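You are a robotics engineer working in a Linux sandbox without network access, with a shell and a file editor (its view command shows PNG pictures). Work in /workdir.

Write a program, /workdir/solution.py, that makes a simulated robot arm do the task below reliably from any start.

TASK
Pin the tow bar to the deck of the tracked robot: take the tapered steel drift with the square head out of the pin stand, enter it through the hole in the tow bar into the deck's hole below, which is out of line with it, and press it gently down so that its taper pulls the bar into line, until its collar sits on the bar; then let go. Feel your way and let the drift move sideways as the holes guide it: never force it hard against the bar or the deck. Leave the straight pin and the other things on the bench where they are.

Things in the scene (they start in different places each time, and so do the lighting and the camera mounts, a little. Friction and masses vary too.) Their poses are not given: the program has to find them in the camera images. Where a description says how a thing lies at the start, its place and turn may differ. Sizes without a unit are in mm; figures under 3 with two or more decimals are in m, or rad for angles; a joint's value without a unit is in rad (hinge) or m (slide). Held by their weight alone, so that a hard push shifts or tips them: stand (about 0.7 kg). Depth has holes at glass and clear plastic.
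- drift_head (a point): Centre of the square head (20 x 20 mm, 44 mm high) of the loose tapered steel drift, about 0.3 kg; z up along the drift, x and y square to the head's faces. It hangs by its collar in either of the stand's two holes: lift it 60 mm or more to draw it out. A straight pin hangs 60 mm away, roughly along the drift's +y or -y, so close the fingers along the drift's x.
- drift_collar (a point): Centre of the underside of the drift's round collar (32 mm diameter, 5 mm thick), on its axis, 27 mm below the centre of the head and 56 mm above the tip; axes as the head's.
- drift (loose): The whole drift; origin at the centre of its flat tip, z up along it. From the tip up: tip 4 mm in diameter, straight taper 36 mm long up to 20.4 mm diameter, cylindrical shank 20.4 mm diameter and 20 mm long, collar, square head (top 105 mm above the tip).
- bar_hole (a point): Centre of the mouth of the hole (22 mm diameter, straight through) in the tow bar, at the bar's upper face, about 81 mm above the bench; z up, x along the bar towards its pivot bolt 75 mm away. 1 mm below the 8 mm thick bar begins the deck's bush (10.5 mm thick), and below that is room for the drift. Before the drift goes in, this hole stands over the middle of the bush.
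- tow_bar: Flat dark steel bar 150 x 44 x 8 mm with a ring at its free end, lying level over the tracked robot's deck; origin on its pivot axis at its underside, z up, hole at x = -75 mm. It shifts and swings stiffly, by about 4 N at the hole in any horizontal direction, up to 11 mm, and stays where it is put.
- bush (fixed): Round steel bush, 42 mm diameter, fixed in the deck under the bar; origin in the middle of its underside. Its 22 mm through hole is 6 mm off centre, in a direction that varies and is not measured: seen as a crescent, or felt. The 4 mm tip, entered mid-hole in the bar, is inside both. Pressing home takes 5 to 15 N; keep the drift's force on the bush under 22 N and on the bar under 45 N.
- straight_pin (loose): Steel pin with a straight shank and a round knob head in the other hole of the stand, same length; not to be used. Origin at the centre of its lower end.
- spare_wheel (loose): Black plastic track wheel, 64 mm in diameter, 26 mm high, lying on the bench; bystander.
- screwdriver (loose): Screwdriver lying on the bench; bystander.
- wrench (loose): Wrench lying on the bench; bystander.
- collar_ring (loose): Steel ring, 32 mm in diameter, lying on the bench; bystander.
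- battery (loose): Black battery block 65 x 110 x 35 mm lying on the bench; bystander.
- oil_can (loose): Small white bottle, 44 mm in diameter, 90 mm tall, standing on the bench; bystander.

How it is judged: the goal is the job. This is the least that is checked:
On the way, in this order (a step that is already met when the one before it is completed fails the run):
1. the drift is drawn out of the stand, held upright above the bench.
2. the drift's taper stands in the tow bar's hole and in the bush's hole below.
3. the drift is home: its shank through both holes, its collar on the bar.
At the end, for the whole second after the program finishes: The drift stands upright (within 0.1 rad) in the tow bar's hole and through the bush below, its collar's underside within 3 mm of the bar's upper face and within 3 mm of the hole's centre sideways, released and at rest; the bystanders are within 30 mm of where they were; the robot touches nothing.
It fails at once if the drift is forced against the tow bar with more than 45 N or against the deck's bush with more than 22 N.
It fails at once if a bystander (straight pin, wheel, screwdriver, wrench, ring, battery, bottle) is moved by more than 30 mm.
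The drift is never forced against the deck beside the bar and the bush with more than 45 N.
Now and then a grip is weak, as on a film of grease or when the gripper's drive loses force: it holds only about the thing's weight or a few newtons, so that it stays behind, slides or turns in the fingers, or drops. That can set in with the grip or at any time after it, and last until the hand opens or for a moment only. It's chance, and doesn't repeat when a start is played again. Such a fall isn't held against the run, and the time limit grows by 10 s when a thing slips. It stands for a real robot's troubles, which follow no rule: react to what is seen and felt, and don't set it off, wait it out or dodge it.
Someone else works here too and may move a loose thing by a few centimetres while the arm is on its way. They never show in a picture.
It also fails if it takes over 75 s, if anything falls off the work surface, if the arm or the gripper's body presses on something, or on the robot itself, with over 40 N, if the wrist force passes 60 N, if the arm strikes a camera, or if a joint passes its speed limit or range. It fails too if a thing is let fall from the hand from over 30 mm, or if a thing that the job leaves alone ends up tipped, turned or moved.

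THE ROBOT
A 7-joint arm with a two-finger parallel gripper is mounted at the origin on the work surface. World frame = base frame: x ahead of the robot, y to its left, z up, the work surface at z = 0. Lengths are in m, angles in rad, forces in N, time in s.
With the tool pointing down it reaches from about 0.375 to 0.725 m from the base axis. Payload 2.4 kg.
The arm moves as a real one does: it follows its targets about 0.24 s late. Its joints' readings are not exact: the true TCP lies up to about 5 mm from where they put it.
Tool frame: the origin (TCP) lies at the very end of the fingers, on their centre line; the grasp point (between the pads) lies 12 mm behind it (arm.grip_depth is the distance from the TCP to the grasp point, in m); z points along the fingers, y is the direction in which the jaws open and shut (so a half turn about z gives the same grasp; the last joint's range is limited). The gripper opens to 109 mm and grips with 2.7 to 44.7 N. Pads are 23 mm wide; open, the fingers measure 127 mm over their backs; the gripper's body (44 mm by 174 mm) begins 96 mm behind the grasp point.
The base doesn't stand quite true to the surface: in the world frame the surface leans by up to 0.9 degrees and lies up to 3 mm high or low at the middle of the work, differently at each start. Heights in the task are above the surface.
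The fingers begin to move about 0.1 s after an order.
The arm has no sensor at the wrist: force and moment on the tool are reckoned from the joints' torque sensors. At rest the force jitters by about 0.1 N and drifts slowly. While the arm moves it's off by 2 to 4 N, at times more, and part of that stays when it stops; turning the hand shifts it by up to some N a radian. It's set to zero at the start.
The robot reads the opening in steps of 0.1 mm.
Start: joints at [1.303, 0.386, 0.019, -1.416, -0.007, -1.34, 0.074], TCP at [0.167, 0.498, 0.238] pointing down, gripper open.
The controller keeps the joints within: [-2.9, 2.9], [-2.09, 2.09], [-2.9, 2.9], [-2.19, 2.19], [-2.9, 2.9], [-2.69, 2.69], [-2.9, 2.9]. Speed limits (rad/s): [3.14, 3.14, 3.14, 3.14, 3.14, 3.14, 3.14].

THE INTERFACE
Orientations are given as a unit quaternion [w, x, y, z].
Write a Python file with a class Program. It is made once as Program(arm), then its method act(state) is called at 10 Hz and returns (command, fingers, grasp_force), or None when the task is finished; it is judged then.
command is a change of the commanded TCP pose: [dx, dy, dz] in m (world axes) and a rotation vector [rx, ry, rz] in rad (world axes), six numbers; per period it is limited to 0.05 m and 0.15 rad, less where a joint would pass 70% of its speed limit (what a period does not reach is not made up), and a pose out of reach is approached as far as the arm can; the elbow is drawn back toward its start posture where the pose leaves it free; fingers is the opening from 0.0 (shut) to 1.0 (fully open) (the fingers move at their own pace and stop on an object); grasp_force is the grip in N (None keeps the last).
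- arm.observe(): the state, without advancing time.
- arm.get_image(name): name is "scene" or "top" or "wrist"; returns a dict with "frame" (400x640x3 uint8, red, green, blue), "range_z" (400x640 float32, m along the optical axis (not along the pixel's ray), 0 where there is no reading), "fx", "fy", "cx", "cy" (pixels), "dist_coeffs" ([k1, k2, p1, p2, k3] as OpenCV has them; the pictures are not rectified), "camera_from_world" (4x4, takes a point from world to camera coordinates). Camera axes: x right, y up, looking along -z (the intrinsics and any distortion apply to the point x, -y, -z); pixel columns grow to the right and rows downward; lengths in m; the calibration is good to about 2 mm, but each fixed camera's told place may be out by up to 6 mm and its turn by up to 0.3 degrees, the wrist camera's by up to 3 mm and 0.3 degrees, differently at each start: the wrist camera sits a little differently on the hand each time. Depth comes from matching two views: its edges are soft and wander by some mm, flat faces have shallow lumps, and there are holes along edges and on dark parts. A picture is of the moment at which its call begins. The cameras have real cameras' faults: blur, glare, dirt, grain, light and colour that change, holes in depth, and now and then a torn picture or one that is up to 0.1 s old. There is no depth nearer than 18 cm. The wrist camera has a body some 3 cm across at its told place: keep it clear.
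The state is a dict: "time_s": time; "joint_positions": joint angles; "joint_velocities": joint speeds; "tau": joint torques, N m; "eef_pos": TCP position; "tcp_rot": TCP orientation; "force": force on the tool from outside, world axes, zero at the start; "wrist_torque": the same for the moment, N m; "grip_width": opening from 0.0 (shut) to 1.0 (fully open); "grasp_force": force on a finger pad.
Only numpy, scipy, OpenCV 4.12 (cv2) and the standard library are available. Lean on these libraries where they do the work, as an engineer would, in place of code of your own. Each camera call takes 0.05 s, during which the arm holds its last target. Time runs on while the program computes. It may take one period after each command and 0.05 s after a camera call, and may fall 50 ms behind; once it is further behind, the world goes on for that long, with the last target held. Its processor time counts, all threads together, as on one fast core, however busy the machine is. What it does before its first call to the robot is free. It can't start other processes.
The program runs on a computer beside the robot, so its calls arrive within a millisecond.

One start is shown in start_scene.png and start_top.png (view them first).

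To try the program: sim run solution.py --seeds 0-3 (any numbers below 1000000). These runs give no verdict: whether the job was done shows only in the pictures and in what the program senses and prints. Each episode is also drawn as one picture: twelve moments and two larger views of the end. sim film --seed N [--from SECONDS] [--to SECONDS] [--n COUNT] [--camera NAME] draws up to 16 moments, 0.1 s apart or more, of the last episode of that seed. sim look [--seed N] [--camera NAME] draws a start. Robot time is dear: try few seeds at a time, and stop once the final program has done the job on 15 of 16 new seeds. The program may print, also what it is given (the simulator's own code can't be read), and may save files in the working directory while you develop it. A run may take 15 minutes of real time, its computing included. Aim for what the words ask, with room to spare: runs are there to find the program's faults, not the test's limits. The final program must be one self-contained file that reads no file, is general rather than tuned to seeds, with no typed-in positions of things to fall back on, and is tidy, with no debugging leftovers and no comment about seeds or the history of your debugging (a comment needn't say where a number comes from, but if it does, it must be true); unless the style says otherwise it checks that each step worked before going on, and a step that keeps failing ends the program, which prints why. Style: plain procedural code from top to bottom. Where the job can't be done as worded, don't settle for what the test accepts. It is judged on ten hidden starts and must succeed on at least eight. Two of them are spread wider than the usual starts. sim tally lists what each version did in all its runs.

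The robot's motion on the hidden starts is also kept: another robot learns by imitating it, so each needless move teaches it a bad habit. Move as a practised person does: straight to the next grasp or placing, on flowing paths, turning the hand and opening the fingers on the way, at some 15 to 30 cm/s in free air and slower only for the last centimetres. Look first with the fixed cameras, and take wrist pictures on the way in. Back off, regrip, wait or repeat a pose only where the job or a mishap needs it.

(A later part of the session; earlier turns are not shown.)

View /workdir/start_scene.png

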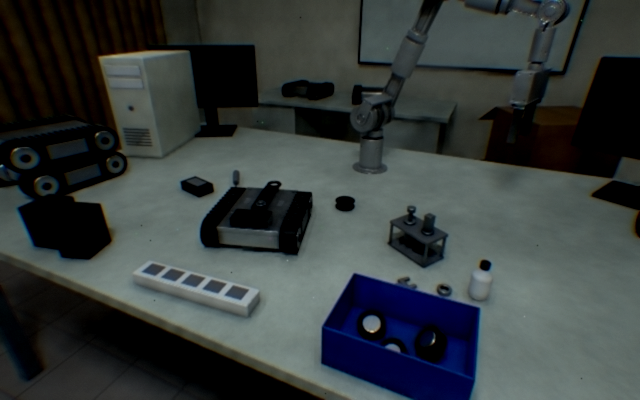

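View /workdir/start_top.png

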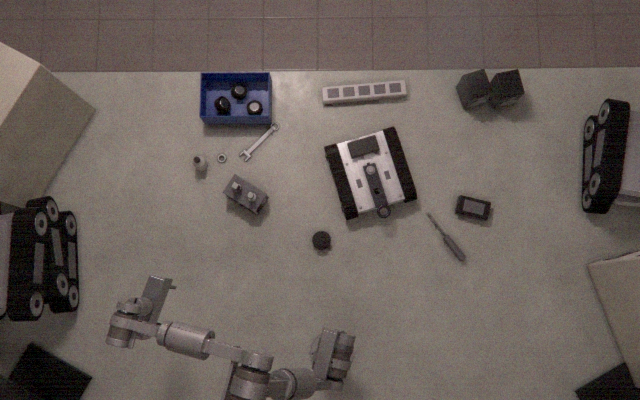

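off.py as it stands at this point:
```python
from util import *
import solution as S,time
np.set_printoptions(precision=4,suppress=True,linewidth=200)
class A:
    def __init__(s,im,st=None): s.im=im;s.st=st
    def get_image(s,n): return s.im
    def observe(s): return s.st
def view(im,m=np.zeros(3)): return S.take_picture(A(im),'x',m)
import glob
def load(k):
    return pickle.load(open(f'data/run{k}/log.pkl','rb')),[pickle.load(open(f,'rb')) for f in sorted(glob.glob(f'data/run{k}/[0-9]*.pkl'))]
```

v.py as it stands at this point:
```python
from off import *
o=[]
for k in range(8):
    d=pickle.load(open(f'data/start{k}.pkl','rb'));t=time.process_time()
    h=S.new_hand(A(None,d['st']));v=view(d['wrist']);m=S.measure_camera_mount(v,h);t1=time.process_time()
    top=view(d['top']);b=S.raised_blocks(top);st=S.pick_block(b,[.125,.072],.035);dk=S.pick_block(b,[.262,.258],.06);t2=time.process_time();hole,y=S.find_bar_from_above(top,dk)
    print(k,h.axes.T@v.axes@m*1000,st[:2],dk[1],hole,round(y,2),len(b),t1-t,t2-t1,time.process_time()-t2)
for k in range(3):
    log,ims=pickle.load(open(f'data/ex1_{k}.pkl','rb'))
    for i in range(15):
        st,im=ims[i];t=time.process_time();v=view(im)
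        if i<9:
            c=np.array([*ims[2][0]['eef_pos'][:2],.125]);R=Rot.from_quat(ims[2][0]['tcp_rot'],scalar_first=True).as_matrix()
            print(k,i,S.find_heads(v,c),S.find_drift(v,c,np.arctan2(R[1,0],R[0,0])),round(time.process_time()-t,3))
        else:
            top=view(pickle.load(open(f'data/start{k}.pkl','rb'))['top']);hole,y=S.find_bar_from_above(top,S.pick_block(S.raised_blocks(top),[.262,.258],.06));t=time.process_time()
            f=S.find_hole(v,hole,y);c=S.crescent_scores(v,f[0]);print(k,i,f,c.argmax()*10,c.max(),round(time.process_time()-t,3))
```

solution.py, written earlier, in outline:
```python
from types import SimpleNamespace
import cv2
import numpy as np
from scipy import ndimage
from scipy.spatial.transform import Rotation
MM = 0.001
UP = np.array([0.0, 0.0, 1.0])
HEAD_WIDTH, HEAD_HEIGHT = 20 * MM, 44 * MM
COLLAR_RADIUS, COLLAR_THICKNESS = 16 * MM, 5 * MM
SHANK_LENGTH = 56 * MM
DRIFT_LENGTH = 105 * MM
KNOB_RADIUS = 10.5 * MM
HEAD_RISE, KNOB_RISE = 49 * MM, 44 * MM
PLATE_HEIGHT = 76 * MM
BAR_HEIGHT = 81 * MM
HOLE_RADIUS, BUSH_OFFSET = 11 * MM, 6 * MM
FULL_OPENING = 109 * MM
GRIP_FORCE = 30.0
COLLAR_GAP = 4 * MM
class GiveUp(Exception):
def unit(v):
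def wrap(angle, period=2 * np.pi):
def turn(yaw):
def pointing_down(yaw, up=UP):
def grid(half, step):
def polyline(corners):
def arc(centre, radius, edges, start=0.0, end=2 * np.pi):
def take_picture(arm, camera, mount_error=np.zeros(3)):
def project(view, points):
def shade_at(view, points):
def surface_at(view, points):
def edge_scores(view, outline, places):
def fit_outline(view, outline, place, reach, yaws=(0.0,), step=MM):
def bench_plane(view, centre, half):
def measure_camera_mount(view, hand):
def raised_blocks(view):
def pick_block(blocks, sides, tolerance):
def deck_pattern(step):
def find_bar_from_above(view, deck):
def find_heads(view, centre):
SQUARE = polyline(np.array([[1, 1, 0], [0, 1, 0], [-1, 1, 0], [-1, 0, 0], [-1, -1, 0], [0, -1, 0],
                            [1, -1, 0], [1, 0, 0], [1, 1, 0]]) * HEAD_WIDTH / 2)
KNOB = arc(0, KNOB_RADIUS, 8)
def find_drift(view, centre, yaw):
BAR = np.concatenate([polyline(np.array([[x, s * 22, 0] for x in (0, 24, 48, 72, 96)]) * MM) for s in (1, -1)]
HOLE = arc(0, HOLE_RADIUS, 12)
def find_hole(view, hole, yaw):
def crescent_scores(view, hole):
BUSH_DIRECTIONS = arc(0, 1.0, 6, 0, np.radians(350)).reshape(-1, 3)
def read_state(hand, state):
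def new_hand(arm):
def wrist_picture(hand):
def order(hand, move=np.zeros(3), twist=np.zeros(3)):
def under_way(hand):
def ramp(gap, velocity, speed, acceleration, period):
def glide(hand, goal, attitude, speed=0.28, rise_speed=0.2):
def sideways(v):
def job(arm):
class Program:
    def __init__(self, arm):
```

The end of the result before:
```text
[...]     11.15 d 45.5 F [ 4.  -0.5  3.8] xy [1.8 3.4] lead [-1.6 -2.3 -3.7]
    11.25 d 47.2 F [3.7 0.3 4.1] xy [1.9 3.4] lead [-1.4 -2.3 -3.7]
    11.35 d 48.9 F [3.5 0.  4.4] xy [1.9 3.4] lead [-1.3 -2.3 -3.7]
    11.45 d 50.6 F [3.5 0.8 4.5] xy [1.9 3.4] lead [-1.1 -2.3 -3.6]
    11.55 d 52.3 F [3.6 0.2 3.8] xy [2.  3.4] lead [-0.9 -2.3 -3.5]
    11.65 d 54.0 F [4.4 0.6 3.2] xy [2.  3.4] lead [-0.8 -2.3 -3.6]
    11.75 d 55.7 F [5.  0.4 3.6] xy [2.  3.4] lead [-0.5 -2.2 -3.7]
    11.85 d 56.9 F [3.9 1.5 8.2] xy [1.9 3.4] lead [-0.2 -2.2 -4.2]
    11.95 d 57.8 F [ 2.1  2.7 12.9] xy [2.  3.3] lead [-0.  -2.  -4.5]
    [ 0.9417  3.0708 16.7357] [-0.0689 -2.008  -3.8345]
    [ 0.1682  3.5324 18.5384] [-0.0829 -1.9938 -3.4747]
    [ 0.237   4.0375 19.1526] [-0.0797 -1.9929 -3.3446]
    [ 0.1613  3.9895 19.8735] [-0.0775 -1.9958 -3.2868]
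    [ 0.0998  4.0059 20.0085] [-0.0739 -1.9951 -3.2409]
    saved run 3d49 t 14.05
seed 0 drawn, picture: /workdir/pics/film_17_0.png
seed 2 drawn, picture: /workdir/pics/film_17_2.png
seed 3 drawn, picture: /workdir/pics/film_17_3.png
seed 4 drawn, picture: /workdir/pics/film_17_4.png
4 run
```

```bash
cd /workdir; cat > v.py <<'E'
from off import *
log,ims=load('3d49')
for st,c in log[:60]+log[-22:]: print(round(st['time_s'],2),st['eef_pos'],st['force'].round(1),round(st['grip_width']*109,1),round(st['grasp_force'],1), None if c is None else (c[0][:3]*1000).round(1))
rows=[]
for k in ('35ae','50c4','d818','3d49'):
    log,ims=load(k);held=[x for x in ims if x[1]['grip_width']<.25];r=[]
    for n,st,im in (held[0],held[8],held[-4],held[-1]):
        s=np.s_[170:340,240:360];d=np.where(im['range_z']>0,im['range_z'],np.nan)
        r+=[bright(im['frame'][s]),col(d[s],.175,.215)]
    rows.append(np.hstack(r))
cv2.imwrite('pics/v.png',cv2.resize(np.vstack(rows),None,fx=2,fy=2,interpolation=cv2.INTER_CUBIC))
E
python3 v.py
```

View /workdir/pics/v.png

```text
0.0 [0.1632 0.4983 0.2382] [0. 0. 0.] 109.0 0.0 [ 11.4 -12.4 -16.6]
0.25 [0.1633 0.4987 0.2383] [-0.2  0.4  1. ] 109.0 0.0 [ 12.7 -13.8  -4. ]
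0.35 [0.1678 0.497  0.2339] [ 0.4  1.  -0.1] 109.0 0.0 [ 17.8 -19.3  -0.1]
0.45 [0.1766 0.4881 0.2271] [0.7 2.3 0.1] 109.0 0.0 [ 18.9 -20.6  -0.4]
0.55 [0.1893 0.475  0.2228] [-0.7  1.7 -1.1] 109.0 0.0 [ 18.9 -20.7  -0.4]
0.65 [0.2054 0.4584 0.2207] [ 1.5  2.6 -0.3] 109.0 0.0 [ 18.8 -20.7  -0.3]
0.75 [0.2225 0.4391 0.2195] [2.5 1.3 0.1] 109.0 0.0 [ 18.8 -20.7  -0.2]
0.85 [0.241  0.4193 0.2188] [ 1.3  1.5 -0.1] 109.0 0.0 [ 18.8 -20.8  -0.1]
0.95 [0.2599 0.399  0.2184] [ 2.2  0.7 -0.5] 109.0 0.0 [ 18.8 -20.8  -0.1]
1.05 [0.2788 0.3785 0.2182] [2.7 0.3 1. ] 109.0 0.0 [ 18.7 -20.8  -0.1]
1.15 [0.2977 0.358  0.218 ] [ 1.7 -0.4  0.2] 109.0 0.0 [ 18.7 -20.9  -0. ]
1.25 [0.3166 0.3373 0.2178] [2.7 0.2 1. ] 109.0 0.0 [ 18.6 -20.9  -0. ]
1.35 [0.3354 0.3167 0.2178] [1.8 0.1 0.8] 109.0 0.0 [ 25.5 -28.7  -0. ]
1.5 [0.3618 0.2849 0.218 ] [ 2.4 -0.8 -0.1] 109.0 0.0 [ 18.  -20.1  -0.1]
1.65 [0.386  0.2575 0.2181] [ 3.2 -1.8 -2.3] 109.0 0.0 [ 10.6 -11.6  -0.1]
1.8 [0.4072 0.233  0.2181] [ 2.4 -0.3  0.1] 109.0 0.0 [  9.2 -19.4 -17. ]
1.95 [0.4222 0.2158 0.2176] [1.3 0.7 0.9] 109.0 0.0 [  3.3  -7.8 -18. ]
2.1 [0.434  0.2011 0.2101] [ 1.9 -0.   1.6] 109.0 0.0 [ -0.2  -0.5 -18. ]
2.25 [0.4417 0.1863 0.1954] [ 2.8  2.1 -0.1] 109.0 0.0 [ -0.7   0.6 -18. ]
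2.4 [0.4445 0.1806 0.1783] [ 3.2 -0.6  1.8] 109.0 0.0 [  0.6  -0.  -13.4]
2.55 [0.4445 0.1788 0.1593] [ 2.4 -0.3  0.3] 109.0 0.0 [-0.4  0.4 -0.8]
2.7 [0.4441 0.1784 0.1428] [2.1 0.4 0.7] 109.0 0.0 [-1.   0.  -8.1]
2.8 [0.4442 0.1785 0.1365] [3.5 0.1 1.5] 109.0 0.0 [ -0.1   0.3 -12. ]
2.9 [0.4444 0.1789 0.1306] [ 3.9 -0.3  1.5] 99.9 0.0 [ -0.2   0.2 -12. ]
3.0 [0.4436 0.1789 0.1225] [ 3.6 -1.5  0.6] 85.9 0.0 [ -0.1   0.2 -11. ]
3.1 [0.443  0.1793 0.1123] [ 2.5 -1.1  1.5] 71.2 0.0 [ 0.   0.1 -5.8]
3.2 [0.4423 0.1799 0.1016] [ 4.  -0.8  0.4] 56.6 0.0 [ 0.1 -0.1 -0.3]
3.3 [0.4418 0.1804 0.0925] [4.  0.  1.6] 46.6 0.0 [ 0.2 -0.1  0. ]
3.4 [0.4419 0.1799 0.0868] [ 5.4 -0.5  1.3] 45.2 0.0 [ 0.1  0.  -0. ]
3.5 [0.4422 0.1794 0.0841] [ 5.9 -0.4  0.9] 45.1 0.0 [0.1 0.1 0. ]
3.6 [0.4425 0.1791 0.0829] [ 5.8 -0.5  1.2] 45.1 0.0 [0.  0.2 0.1]
3.7 [0.4426 0.179  0.0823] [ 5.5 -0.1  1. ] 35.8 0.0 [-0.   0.2  0.1]
3.8 [0.4428 0.1792 0.0821] [5.5 0.4 1.5] 21.9 0.6 [-0.   0.1  0.1]
3.9 [0.443  0.1793 0.0821] [5.2 0.2 2.8] 19.9 30.0 [-0.1  0.1  0.1]
4.0 [0.443  0.1793 0.0821] [ 4.9 -0.   3.5] 19.9 30.0 [-0.   0.1  0.1]
4.1 [0.443  0.1793 0.0821] [ 4.6 -0.1  4. ] 19.9 30.0 [-0.   0.1  0.1]
4.2 [0.443  0.1793 0.0821] [ 4.7 -0.1  4.8] 19.9 30.0 [ 2.4  1.  17. ]
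4.35 [0.443  0.1793 0.0821] [6.2 0.3 4.5] 19.9 30.0 [-0.   0.1 30. ]
4.5 [0.4406 0.1788 0.0886] [ 4.6 -0.2 -4.9] 19.9 30.0 [ 0.9  0.4 30. ]
4.65 [0.4427 0.1799 0.1102] [ 4.1 -0.4 -4. ] 19.9 30.0 [ 0.3  0.1 28.2]
4.8 [0.4437 0.1806 0.1373] [ 3.9 -1.9 -3.8] 19.9 30.0 [  6.7 -15.5  15. ]
4.95 [0.4443 0.1813 0.1653] [ 2.5 -0.5 -3.4] 19.9 30.0 [ 13.1 -31.1   7.4]
5.1 [0.448  0.1743 0.1866] [ 2.8  1.8 -3.6] 19.9 30.0 [ 16.2 -38.8   0.5]
5.25 [0.4584 0.1522 0.2005] [ 1.7  0.1 -2.3] 19.9 30.0 [ 16.1 -38.8   0. ]
5.4 [0.4727 0.1192 0.2086] [ 3.   2.4 -2. ] 19.9 30.0 [ 16.1 -38.8  -0.7]
5.55 [0.4871 0.0827 0.2106] [ 0.9  1.3 -2.9] 19.9 30.0 [ 16.1 -38.8  -0.7]
5.7 [0.5041 0.0447 0.2109] [ 3.1  1.1 -2.9] 19.9 30.0 [ 16.  -38.9  -0.6]
5.85 [0.5194 0.0065 0.2105] [ 2.2  0.3 -2.7] 19.9 30.0 [ 12.1 -29.5  -0.5]
6.0 [ 0.5358 -0.0332  0.2101] [ 1.9  1.8 -4.6] 19.9 30.0 [  7.7 -19.1  -0.4]
6.15 [ 0.5488 -0.0699  0.2097] [ 1.7 -0.3 -4.1] 19.9 30.0 [ 4.6 -2.5 -2.1]
6.3 [ 0.5585 -0.0953  0.2091] [ 0.5 -0.8 -1.6] 19.9 30.0 [ 3.4 -0.1  0.2]
6.45 [ 0.5657 -0.1066  0.2073] [ 0.9  0.8 -2.8] 19.9 30.0 [ -4.3   2.1 -15. ]
6.6 [ 0.5709 -0.1093  0.2058] [ 1.7  0.4 -0.8] 19.9 30.0 [ -0.1  -0.6 -15. ]
6.75 [ 0.5727 -0.1089  0.1988] [ 4.  -0.4 -1. ] 19.9 30.0 [ -0.6   0.1 -11.6]
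6.9 [ 0.5705 -0.1083  0.1853] [ 3.3 -0.4 -2.2] 19.9 30.0 [-0.2 -0.4 -0.2]
7.05 [ 0.5692 -0.1086  0.1726] [ 1.3  0.5 -2.2] 19.9 30.0 [-0.  -0.1 -2. ]
7.15 [ 0.5691 -0.1088  0.1678] [ 2.4 -0.1 -2. ] 19.9 30.0 [-0.1 -0.  -2. ]
7.25 [ 0.5691 -0.1092  0.165 ] [ 3.   0.7 -1.9] 19.9 30.0 [-0.1  0.  -2. ]
7.35 [ 0.5692 -0.1094  0.1627] [ 3.1  1.3 -2. ] 19.9 30.0 [-0.1  0.  -2. ]
7.45 [ 0.569  -0.1094  0.1605] [ 2.4  0.8 -2.6] 19.9 30.0 [-0.1  0.  -2. ]
11.55 [ 0.5688 -0.1084  0.0922] [6.2 1.7 0. ] 19.9 30.0 [ 0.2  0.  -1.7]
11.65 [ 0.5688 -0.1084  0.0905] [ 7.1  2.1 -0.6] 19.9 30.0 [ 0.2  0.  -1.8]
11.75 [ 0.5688 -0.1084  0.0888] [ 7.6  1.9 -0.2] 19.9 30.0 [ 0.3  0.  -1.8]
11.85 [ 0.5688 -0.1085  0.0875] [6.6 3.  4.5] 19.9 30.0 [ 0.2  0.1 -1.2]
11.95 [ 0.5688 -0.1085  0.0867] [4.8 4.2 9.1] 19.9 30.0 [0. 0. 0.]
12.05 [ 0.5689 -0.1085  0.086 ] [ 3.6  4.6 13. ] 19.9 30.0 [0. 0. 0.]
12.15 [ 0.5689 -0.1085  0.0857] [ 2.8  5.  14.8] 19.9 30.0 [0. 0. 0.]
12.25 [ 0.5689 -0.1085  0.0855] [ 2.9  5.5 15.4] 19.9 30.0 [0. 0. 0.]
12.35 [ 0.5689 -0.1085  0.0855] [ 2.8  5.5 16.1] 19.9 30.0 [0. 0. 0.]
12.45 [ 0.5689 -0.1085  0.0854] [ 2.7  5.5 16.3] 19.9 30.0 [0. 0. 0.]
12.6 [ 0.5689 -0.1085  0.0854] [ 2.9  5.7 16.6] 19.9 30.0 [0. 0. 0.]
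12.7 [ 0.5648 -0.1085  0.0843] [-3.6  4.9 17.1] 28.9 8.0 [0. 0. 0.]
12.8 [ 0.5601 -0.1077  0.0838] [-11.7   5.9  24.3] 42.9 11.3 [0. 0. 0.]
12.9 [ 0.5639 -0.11    0.0828] [ 0.8  1.1 -0.2] 56.3 0.0 [0. 0. 0.]
13.0 [ 0.5639 -0.1105  0.082 ] [-1.1  1.4  8.5] 59.6 3.7 [-3.1  0.1 16.9]
13.15 [ 0.5637 -0.1105  0.082 ] [-0.5  2.4  8.7] 59.9 3.8 [ 1.3 -0.  30. ]
13.3 [ 0.5614 -0.1108  0.0871] [ 2.5  1.  -0.2] 59.9 0.0 [ 1.1  0.1 26.3]
13.45 [ 0.5641 -0.1127  0.1093] [ 2.1  0.8 -1.4] 59.9 0.0 [ 0.   0.6 15.4]
13.6 [ 0.5648 -0.1137  0.1345] [2.2 0.9 0.5] 59.9 0.0 [0.1 0.7 3.5]
13.75 [ 0.5656 -0.1132  0.1549] [ 2.2 -0.1 -0.8] 59.9 0.0 [-0.   0.5  0.5]
13.9 [ 0.5667 -0.1121  0.1669] [ 1.8  1.2 -0.4] 59.9 0.0 [-0.3  0.2  0. ]
14.05 [ 0.5672 -0.1108  0.1718] [2.3 0.1 0.4] 59.9 0.0 None
```

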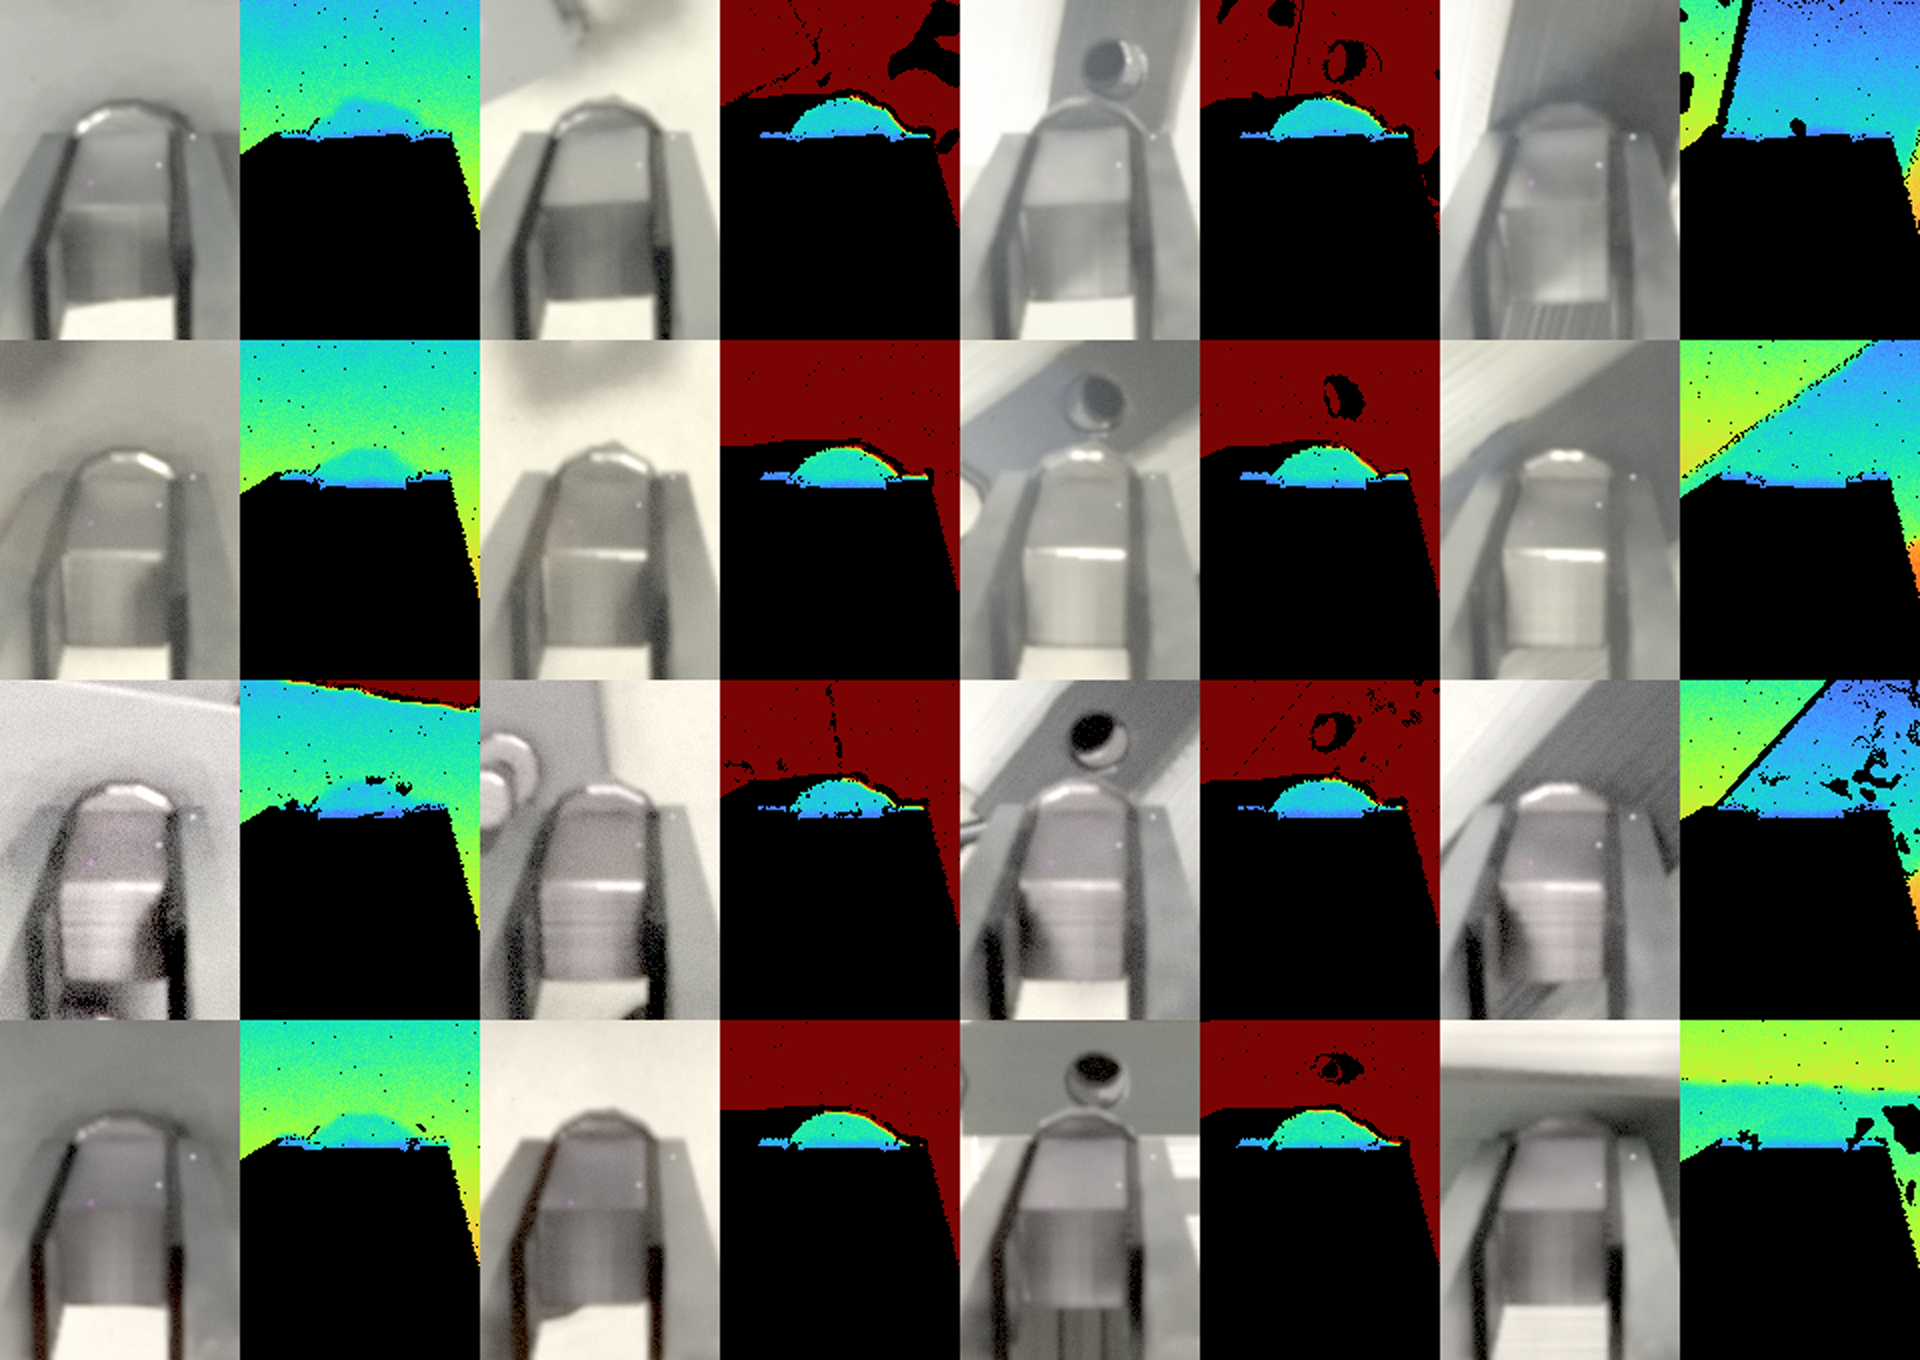

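```bash
cd /workdir; cat > v.py <<'E'
from off import *
from solution import *
RIM=arc(0,COLLAR_RADIUS,4,-.8,.8)
TOP=np.concatenate([polyline(np.array([[x,-9,0],[x,0,0],[x,9,0]])*MM) for x in(10,-10)])
for k in ('35ae','50c4','d818','3d49'):
    log,ims=load(k);h=new_hand(A(None,ims[0][1]));m=measure_camera_mount(view(ims[0][2]),h);v0=view(ims[0][2],m)
    ax=h.axes.T@v0.axes;org=(v0.origin-h.tcp)@h.axes
    g=[s for s,c in log if s['grasp_force']>20][0];R=Rot.from_quat(g['tcp_rot'],scalar_first=True).as_matrix();yaw=np.arctan2(R[1,0],R[0,0])
    print(k,'grasp',g['eef_pos'],yaw)
    for n,st,im in ims[2:]:
        v=view(im,m)
        if st['grasp_force']<1 and st['time_s']<4:
            for top,rise in find_heads(v,g['eef_pos']+[0,0,.04]):
                if rise>.0465:
                    t=time.process_time()
                    a=fit_outline(v,SQUARE,top,5*MM,yaw+np.radians(np.arange(-20,21,2.5)))
                    to=np.arctan2(*(v.origin-top)[1::-1])
                    col_=arc(np.array([0,0,-.044]),COLLAR_RADIUS,6,to-1.4-yaw,to+1.4-yaw)
                    b=fit_outline(v,np.concatenate([SQUARE,col_]),top,6*MM,yaw+np.radians(np.arange(-20,21,4)),1.5*MM)
                    f=lambda p:((p-g['eef_pos'])@R*1000).round(1)
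                    print('  ',round(st['time_s'],2),f(top),round(rise*1e3,1),'|',round(a[0],3),f(a[1]),round(a[2]-yaw,2),'|',round(b[0],3),f(b[1]),round(b[2]-yaw,2),'knob',round(fit_outline(v,KNOB,top,5*MM)[0],3),round(time.process_time()-t,3))
        elif st['grasp_force']>20:
            v.axes,v.origin=ax,org
            P=surface_at(v,grid(.012,.0005)*[1,.4,0]+[.021,0,0]).reshape(-1,3);z=P[(P[:,0]>.012)&(P[:,0]<.0155)&(P[:,2]<.048),2]
            z0=np.percentile(z,40);xs=np.arange(-8,8,.2)[:,None]*[MM,0,0]
            a=edge_scores(v,RIM,xs+[0,0,z0]);b=edge_scores(v,TOP,xs+[0,0,z0-.044]);xa,xb=xs[a.argmax(),0]*1e3,xs[b.argmax(),0]*1e3
            print('  held',round(st['time_s'],2),len(z),'z %.1f rim %.1f (%.2f) top %.1f (%.2f) tip %.1f'%(z0*1e3,xa,a.max(),xb,b.max(),xa+(xa-xb)*61/44))
E
OMP_NUM_THREADS=1 python3 v.py
```

```text
35ae grasp [0.4055 0.3074 0.0851] 0.7539316209425334
   1.38 [  2.6   0.3 -40. ] 49.4 | 0.142 [  0.1   0.3 -40. ] 0.04 | 0.168 [ -0.1  -0.2 -40. ] 0.0 knob 0.137 0.063
   1.68 [  1.7  -0.3 -40. ] 48.8 | 0.157 [  1.    0.1 -40. ] 0.09 | 0.164 [  1.7   0.3 -40. ] 0.14 knob 0.154 0.063
   1.82 [  1.9  -0.8 -40.2] 49.1 | 0.138 [ 10.2  -1.3 -40.2] 0.09 | 0.167 [ -0.8  -0.7 -40.1] 0.07 knob 0.133 0.061
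   1.98 [  2.2  -0.9 -40.1] 49.0 | 0.153 [  8.8  -0.6 -40.2] 0.09 | 0.174 [ -0.4  -0.3 -40.1] 0.07 knob 0.151 0.06
   2.12 [  2.1  -0.4 -40.2] 48.9 | 0.159 [  0.3  -0.7 -40.1] 0.04 | 0.179 [ -0.6  -0.8 -40.1] 0.0 knob 0.148 0.062
   2.27 [  2.1  -0.1 -40.3] 49.0 | 0.152 [  0.4  -0.4 -40.3] 0.04 | 0.175 [ -0.3  -0.3 -40.3] 0.07 knob 0.123 0.061
   2.42 [  1.9  -0.  -40.4] 49.1 | 0.166 [  0.7  -0.2 -40.4] 0.04 | 0.183 [  0.   -0.2 -40.4] 0.0 knob 0.126 0.061
   2.58 [  2.2  -0.  -40.5] 49.2 | 0.158 [  0.6  -0.5 -40.5] 0.0 | 0.182 [  0.   -0.5 -40.5] 0.0 knob 0.142 0.061
  held 4.33 404 z 2.8 rim 1.0 (0.24) top 2.2 (0.19) tip -0.7
  held 4.47 406 z 2.7 rim 1.0 (0.24) top 2.4 (0.18) tip -0.9
  held 4.62 429 z 2.7 rim 1.0 (0.23) top 2.8 (0.18) tip -1.5
  held 4.78 662 z 3.4 rim 0.6 (0.19) top 2.4 (0.18) tip -1.9
  held 4.92 407 z 2.9 rim 0.8 (0.17) top 2.8 (0.18) tip -2.0
  held 5.08 439 z 2.8 rim 0.8 (0.18) top 2.8 (0.19) tip -2.0
  held 5.22 441 z 2.9 rim 0.8 (0.18) top 2.6 (0.19) tip -1.7
  held 5.38 446 z 2.7 rim 1.2 (0.19) top 2.6 (0.20) tip -0.7
  held 5.53 420 z 3.0 rim 2.6 (0.27) top 2.4 (0.23) tip 2.9
  held 5.67 427 z 2.8 rim 2.2 (0.28) top 2.4 (0.23) tip 1.9
  held 5.83 457 z 2.8 rim 2.0 (0.30) top 2.4 (0.23) tip 1.4
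  held 5.97 445 z 2.6 rim 1.8 (0.30) top 2.4 (0.22) tip 1.0
  held 6.12 465 z 2.5 rim 1.6 (0.27) top 2.6 (0.21) tip 0.2
  held 6.28 454 z 2.6 rim 1.4 (0.24) top 2.4 (0.21) tip 0.0
  held 6.42 456 z 2.8 rim 2.0 (0.27) top 2.4 (0.21) tip 1.4
  held 6.58 441 z 2.6 rim 2.4 (0.29) top 2.8 (0.19) tip 1.8
  held 6.72 441 z 2.7 rim 2.2 (0.32) top 2.4 (0.19) tip 1.9
  held 6.88 463 z 2.8 rim 1.8 (0.26) top 2.4 (0.20) tip 1.0
  held 7.03 439 z 2.8 rim 1.4 (0.21) top 2.4 (0.20) tip 0.0
  held 7.17 459 z 2.7 rim 1.6 (0.21) top 2.4 (0.20) tip 0.5
  held 7.33 420 z 3.0 rim 1.4 (0.21) top 2.4 (0.20) tip 0.0
  held 7.47 470 z 2.6 rim 1.6 (0.21) top 2.0 (0.23) tip 1.0
  held 7.62 427 z 2.9 rim 1.4 (0.20) top 2.6 (0.15) tip -0.3
  held 12.97 348 z 2.3 rim 1.8 (0.17) top 3.0 (0.15) tip 0.1
50c4 grasp [0.4673 0.2052 0.0816] 2.0234759940941114
   1.72 [  0.6   0.1 -39.9] 48.6 | 0.199 [  1.3  -0.7 -39.9] -0.09 | 0.192 [  1.3  -1.2 -39.9] -0.07 knob 0.172 0.061
   1.87 [  1.4  -0.6 -40. ] 48.8 | 0.189 [  0.4  -0.2 -40. ] 0.04 | 0.185 [  0.8  -0.9 -40. ] 0.0 knob 0.138 0.06
   2.02 [  1.4  -1.1 -40.1] 48.9 | 0.171 [  1.1  -0.9 -40.1] -0.04 | 0.184 [  1.1  -1.2 -40.1] -0.07 knob 0.146 0.06
   2.17 [  1.6  -1.3 -40. ] 48.7 | 0.172 [  0.7  -0.6 -40. ] -0.04 | 0.181 [  0.8  -1.3 -40. ] -0.07 knob 0.146 0.062
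   2.32 [  1.6  -1.3 -40.2] 49.0 | 0.166 [  0.9  -1.1 -40.2] -0.09 | 0.185 [  0.7  -1.3 -40.2] -0.07 knob 0.139 0.064
   2.47 [  1.4  -0.9 -40.2] 48.9 | 0.161 [  0.5  -0.3 -40.2] 0.0 | 0.178 [  0.6  -0.9 -40.2] -0.07 knob 0.138 0.062
  held 4.22 398 z 3.7 rim -0.8 (0.24) top 0.4 (0.23) tip -2.5
  held 4.37 413 z 3.6 rim -0.8 (0.24) top 0.4 (0.23) tip -2.5
  held 4.52 493 z 4.0 rim -0.8 (0.23) top 0.2 (0.23) tip -2.2
  held 4.67 695 z 4.4 rim -0.6 (0.23) top 0.2 (0.23) tip -1.7
  held 4.82 454 z 3.7 rim -0.4 (0.23) top 0.4 (0.23) tip -1.5
  held 4.97 419 z 3.7 rim -0.4 (0.22) top 0.6 (0.22) tip -1.8
  held 5.12 473 z 3.7 rim -0.6 (0.22) top 0.4 (0.22) tip -2.0
  held 5.27 418 z 3.6 rim -0.4 (0.21) top 0.6 (0.24) tip -1.8
  held 5.42 420 z 3.8 rim 1.2 (0.22) top 0.4 (0.25) tip 2.3
  held 5.57 448 z 3.9 rim 1.2 (0.21) top 0.4 (0.25) tip 2.3
  held 5.72 399 z 3.6 rim 1.2 (0.20) top 0.2 (0.19) tip 2.6
  held 5.87 403 z 3.7 rim 1.4 (0.19) top 0.2 (0.26) tip 3.1
  held 6.02 438 z 3.8 rim -0.2 (0.18) top 0.4 (0.24) tip -1.0
  held 6.17 411 z 3.7 rim 0.6 (0.20) top 0.2 (0.22) tip 1.2
  held 6.32 405 z 3.7 rim 0.4 (0.22) top 0.4 (0.22) tip 0.4
  held 6.47 422 z 3.7 rim 0.0 (0.21) top 0.2 (0.21) tip -0.3
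  held 6.62 417 z 3.8 rim 1.4 (0.23) top 0.4 (0.25) tip 2.8
  held 6.77 438 z 3.8 rim 1.2 (0.19) top 0.4 (0.27) tip 2.3
  held 6.92 436 z 3.8 rim 0.2 (0.20) top 0.4 (0.28) tip -0.1
  held 7.07 429 z 3.9 rim 0.2 (0.19) top 0.4 (0.27) tip -0.1
  held 7.22 429 z 3.8 rim 0.8 (0.18) top 0.2 (0.22) tip 1.6
  held 7.37 444 z 3.7 rim 1.6 (0.20) top 0.4 (0.24) tip 3.3
  held 12.82 352 z 3.5 rim 0.0 (0.29) top 0.2 (0.22) tip -0.3
d818 grasp [0.4726 0.2639 0.0788] 1.3080350596460133
   1.41 [  0.5  -0.9 -39.3] 48.7 | 0.166 [  0.    0.  -39.3] 0.04 | 0.176 [ -0.   -1.5 -39.3] -0.07 knob 0.15 0.037
   1.56 [  0.2  -2.  -39.4] 48.9 | 0.161 [  0.2  -0.1 -39.4] 0.0 | 0.178 [ -0.3  -2.2 -39.4] -0.07 knob 0.143 0.04
   1.71 [  1.1  -2.4 -39.5] 48.6 | 0.174 [  0.1  -1.5 -39.5] -0.09 | 0.185 [  0.2  -1.7 -39.5] -0.07 knob 0.159 0.041
   1.86 [  0.6  -2.  -39.9] 48.8 | 0.202 [ -0.   -1.5 -39.9] -0.04 | 0.21 [ -0.3  -1.3 -39.9] 0.0 knob 0.186 0.035
   2.01 [  0.4  -1.7 -40. ] 48.8 | 0.214 [ -0.3  -0.5 -40. ] -0.04 | 0.209 [ -0.7  -1.4 -40. ] -0.07 knob 0.198 0.036
   2.16 [  0.9  -0.6 -40.1] 48.7 | 0.212 [ -0.3  -0.3 -40.1] -0.04 | 0.206 [ -0.5  -1.4 -40.1] -0.07 knob 0.192 0.041
   2.31 [  0.9  -1.4 -40.3] 48.9 | 0.213 [ -0.1  -0.3 -40.3] 0.0 | 0.207 [ -0.5  -0.6 -40.3] 0.0 knob 0.189 0.043
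   2.46 [  1.   -1.2 -40.4] 49.0 | 0.204 [  0.   -0.2 -40.4] 0.0 | 0.201 [ -0.3  -0.5 -40.4] 0.0 knob 0.181 0.039
  held 4.11 369 z 3.5 rim -1.0 (0.25) top 0.2 (0.21) tip -2.7
  held 4.26 363 z 3.5 rim -1.0 (0.25) top 0.2 (0.21) tip -2.7
  held 4.41 504 z 3.8 rim -0.4 (0.24) top 0.0 (0.22) tip -1.0
  held 4.56 669 z 4.2 rim -0.6 (0.23) top 0.0 (0.20) tip -1.4
  held 4.71 415 z 3.6 rim 1.4 (0.25) top 0.4 (0.17) tip 2.8
  held 4.86 446 z 3.7 rim 1.8 (0.21) top 0.2 (0.17) tip 4.0
  held 5.01 410 z 3.6 rim -2.8 (0.20) top 0.2 (0.19) tip -7.0
  held 5.16 384 z 3.5 rim -2.8 (0.21) top 0.4 (0.25) tip -7.2
  held 5.31 411 z 3.5 rim -2.6 (0.21) top 0.4 (0.25) tip -6.8
  held 5.46 439 z 3.7 rim 1.0 (0.23) top 0.2 (0.26) tip 2.1
  held 5.61 394 z 3.6 rim 1.0 (0.24) top 0.4 (0.25) tip 1.8
  held 5.76 373 z 3.6 rim 1.0 (0.23) top 0.4 (0.24) tip 1.8
  held 5.91 387 z 3.5 rim 1.0 (0.23) top 0.4 (0.26) tip 1.8
  held 6.06 408 z 3.6 rim 1.0 (0.24) top 0.4 (0.26) tip 1.8
  held 6.21 423 z 3.6 rim 1.2 (0.21) top 0.4 (0.26) tip 2.3
  held 6.36 390 z 3.3 rim 0.8 (0.21) top 0.6 (0.28) tip 1.1
  held 6.51 421 z 3.6 rim -2.4 (0.19) top 0.6 (0.27) tip -6.6
  held 6.66 388 z 3.6 rim -0.4 (0.20) top 0.4 (0.26) tip -1.5
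  held 6.81 420 z 3.5 rim -0.2 (0.24) top 0.4 (0.26) tip -1.0
  held 6.96 418 z 3.6 rim -0.2 (0.22) top 0.4 (0.26) tip -1.0
  held 7.11 417 z 3.5 rim -0.2 (0.22) top 0.4 (0.25) tip -1.0
  held 7.26 377 z 3.5 rim -0.2 (0.21) top 0.4 (0.25) tip -1.0
  held 12.71 344 z 3.1 rim -0.2 (0.31) top 0.6 (0.19) tip -1.3
3d49 grasp [0.443  0.1793 0.0821] 1.9714754463742847
   1.65 [  2.9  -3.8 -39.8] 48.5 | 0.132 [ -5.   -0.6 -39.9] 0.26 | 0.167 [ -7.    0.2 -39.9] 0.14 knob 0.141 0.053
   1.8 [  2.   -0.3 -39.9] 48.7 | 0.215 [  0.3  -0.7 -39.9] -0.09 | 0.205 [ -0.2  -0.8 -39.9] -0.07 knob 0.186 0.056
   1.95 [  2.3  -0.5 -40. ] 49.1 | 0.203 [  1.3  -0.7 -40. ] -0.04 | 0.187 [ -0.6  -1.4 -40. ] -0.07 knob 0.197 0.054
   2.1 [  2.5  -0.7 -40. ] 49.1 | 0.203 [  1.1  -0.7 -40. ] -0.04 | 0.182 [  0.3  -1.2 -40. ] -0.07 knob 0.194 0.062
   2.25 [  2.4  -0.7 -40.2] 49.2 | 0.179 [  1.4  -0.8 -40.2] -0.04 | 0.165 [ -0.2  -1.3 -40.1] -0.07 knob 0.174 0.059
   2.4 [  2.6  -0.8 -40.4] 49.2 | 0.134 [  0.6   0.3 -40.4] 0.0 | 0.146 [  0.1  -1.5 -40.4] -0.07 knob 0.11 0.061
   2.55 [  2.3  -0.3 -40.4] 49.3 | 0.134 [  0.8   0.2 -40.4] 0.0 | 0.147 [  0.2  -1.1 -40.4] -0.07 knob 0.108 0.062
  held 4.2 349 z 2.9 rim -0.2 (0.20) top 1.6 (0.22) tip -2.7
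  held 4.35 363 z 2.9 rim -0.2 (0.19) top 1.6 (0.22) tip -2.7
  held 4.5 345 z 3.0 rim -0.4 (0.17) top 1.6 (0.21) tip -3.2
  held 4.65 657 z 3.5 rim -1.4 (0.14) top 1.2 (0.22) tip -5.0
  held 4.8 380 z 3.0 rim 0.8 (0.14) top 1.4 (0.22) tip -0.0
  held 4.95 398 z 2.9 rim 1.0 (0.16) top 1.4 (0.23) tip 0.4
  held 5.1 387 z 3.0 rim 1.0 (0.18) top 1.4 (0.20) tip 0.4
  held 5.25 389 z 3.0 rim 1.6 (0.30) top 1.2 (0.14) tip 2.2
  held 5.4 411 z 3.1 rim 1.4 (0.32) top 1.0 (0.20) tip 2.0
  held 5.55 395 z 3.0 rim 1.0 (0.28) top 1.4 (0.24) tip 0.4
  held 5.7 410 z 3.1 rim 0.6 (0.28) top 1.2 (0.24) tip -0.2
  held 5.85 378 z 3.0 rim 1.0 (0.33) top 1.2 (0.22) tip 0.7
  held 6.0 362 z 3.0 rim 1.2 (0.33) top 1.2 (0.23) tip 1.2
  held 6.15 382 z 3.0 rim 0.4 (0.27) top -5.0 (0.19) tip 7.9
  held 6.3 398 z 3.2 rim 0.4 (0.26) top 1.0 (0.21) tip -0.4
  held 6.45 382 z 3.1 rim 0.4 (0.25) top 1.0 (0.21) tip -0.4
  held 6.6 380 z 3.0 rim 0.6 (0.25) top 1.0 (0.21) tip 0.0
  held 6.75 388 z 3.0 rim 0.6 (0.25) top 1.0 (0.22) tip 0.0
  held 6.9 404 z 3.1 rim 0.6 (0.25) top 1.0 (0.25) tip 0.0
  held 12.45 350 z 2.8 rim -4.8 (0.19) top 1.4 (0.24) tip -13.4
```

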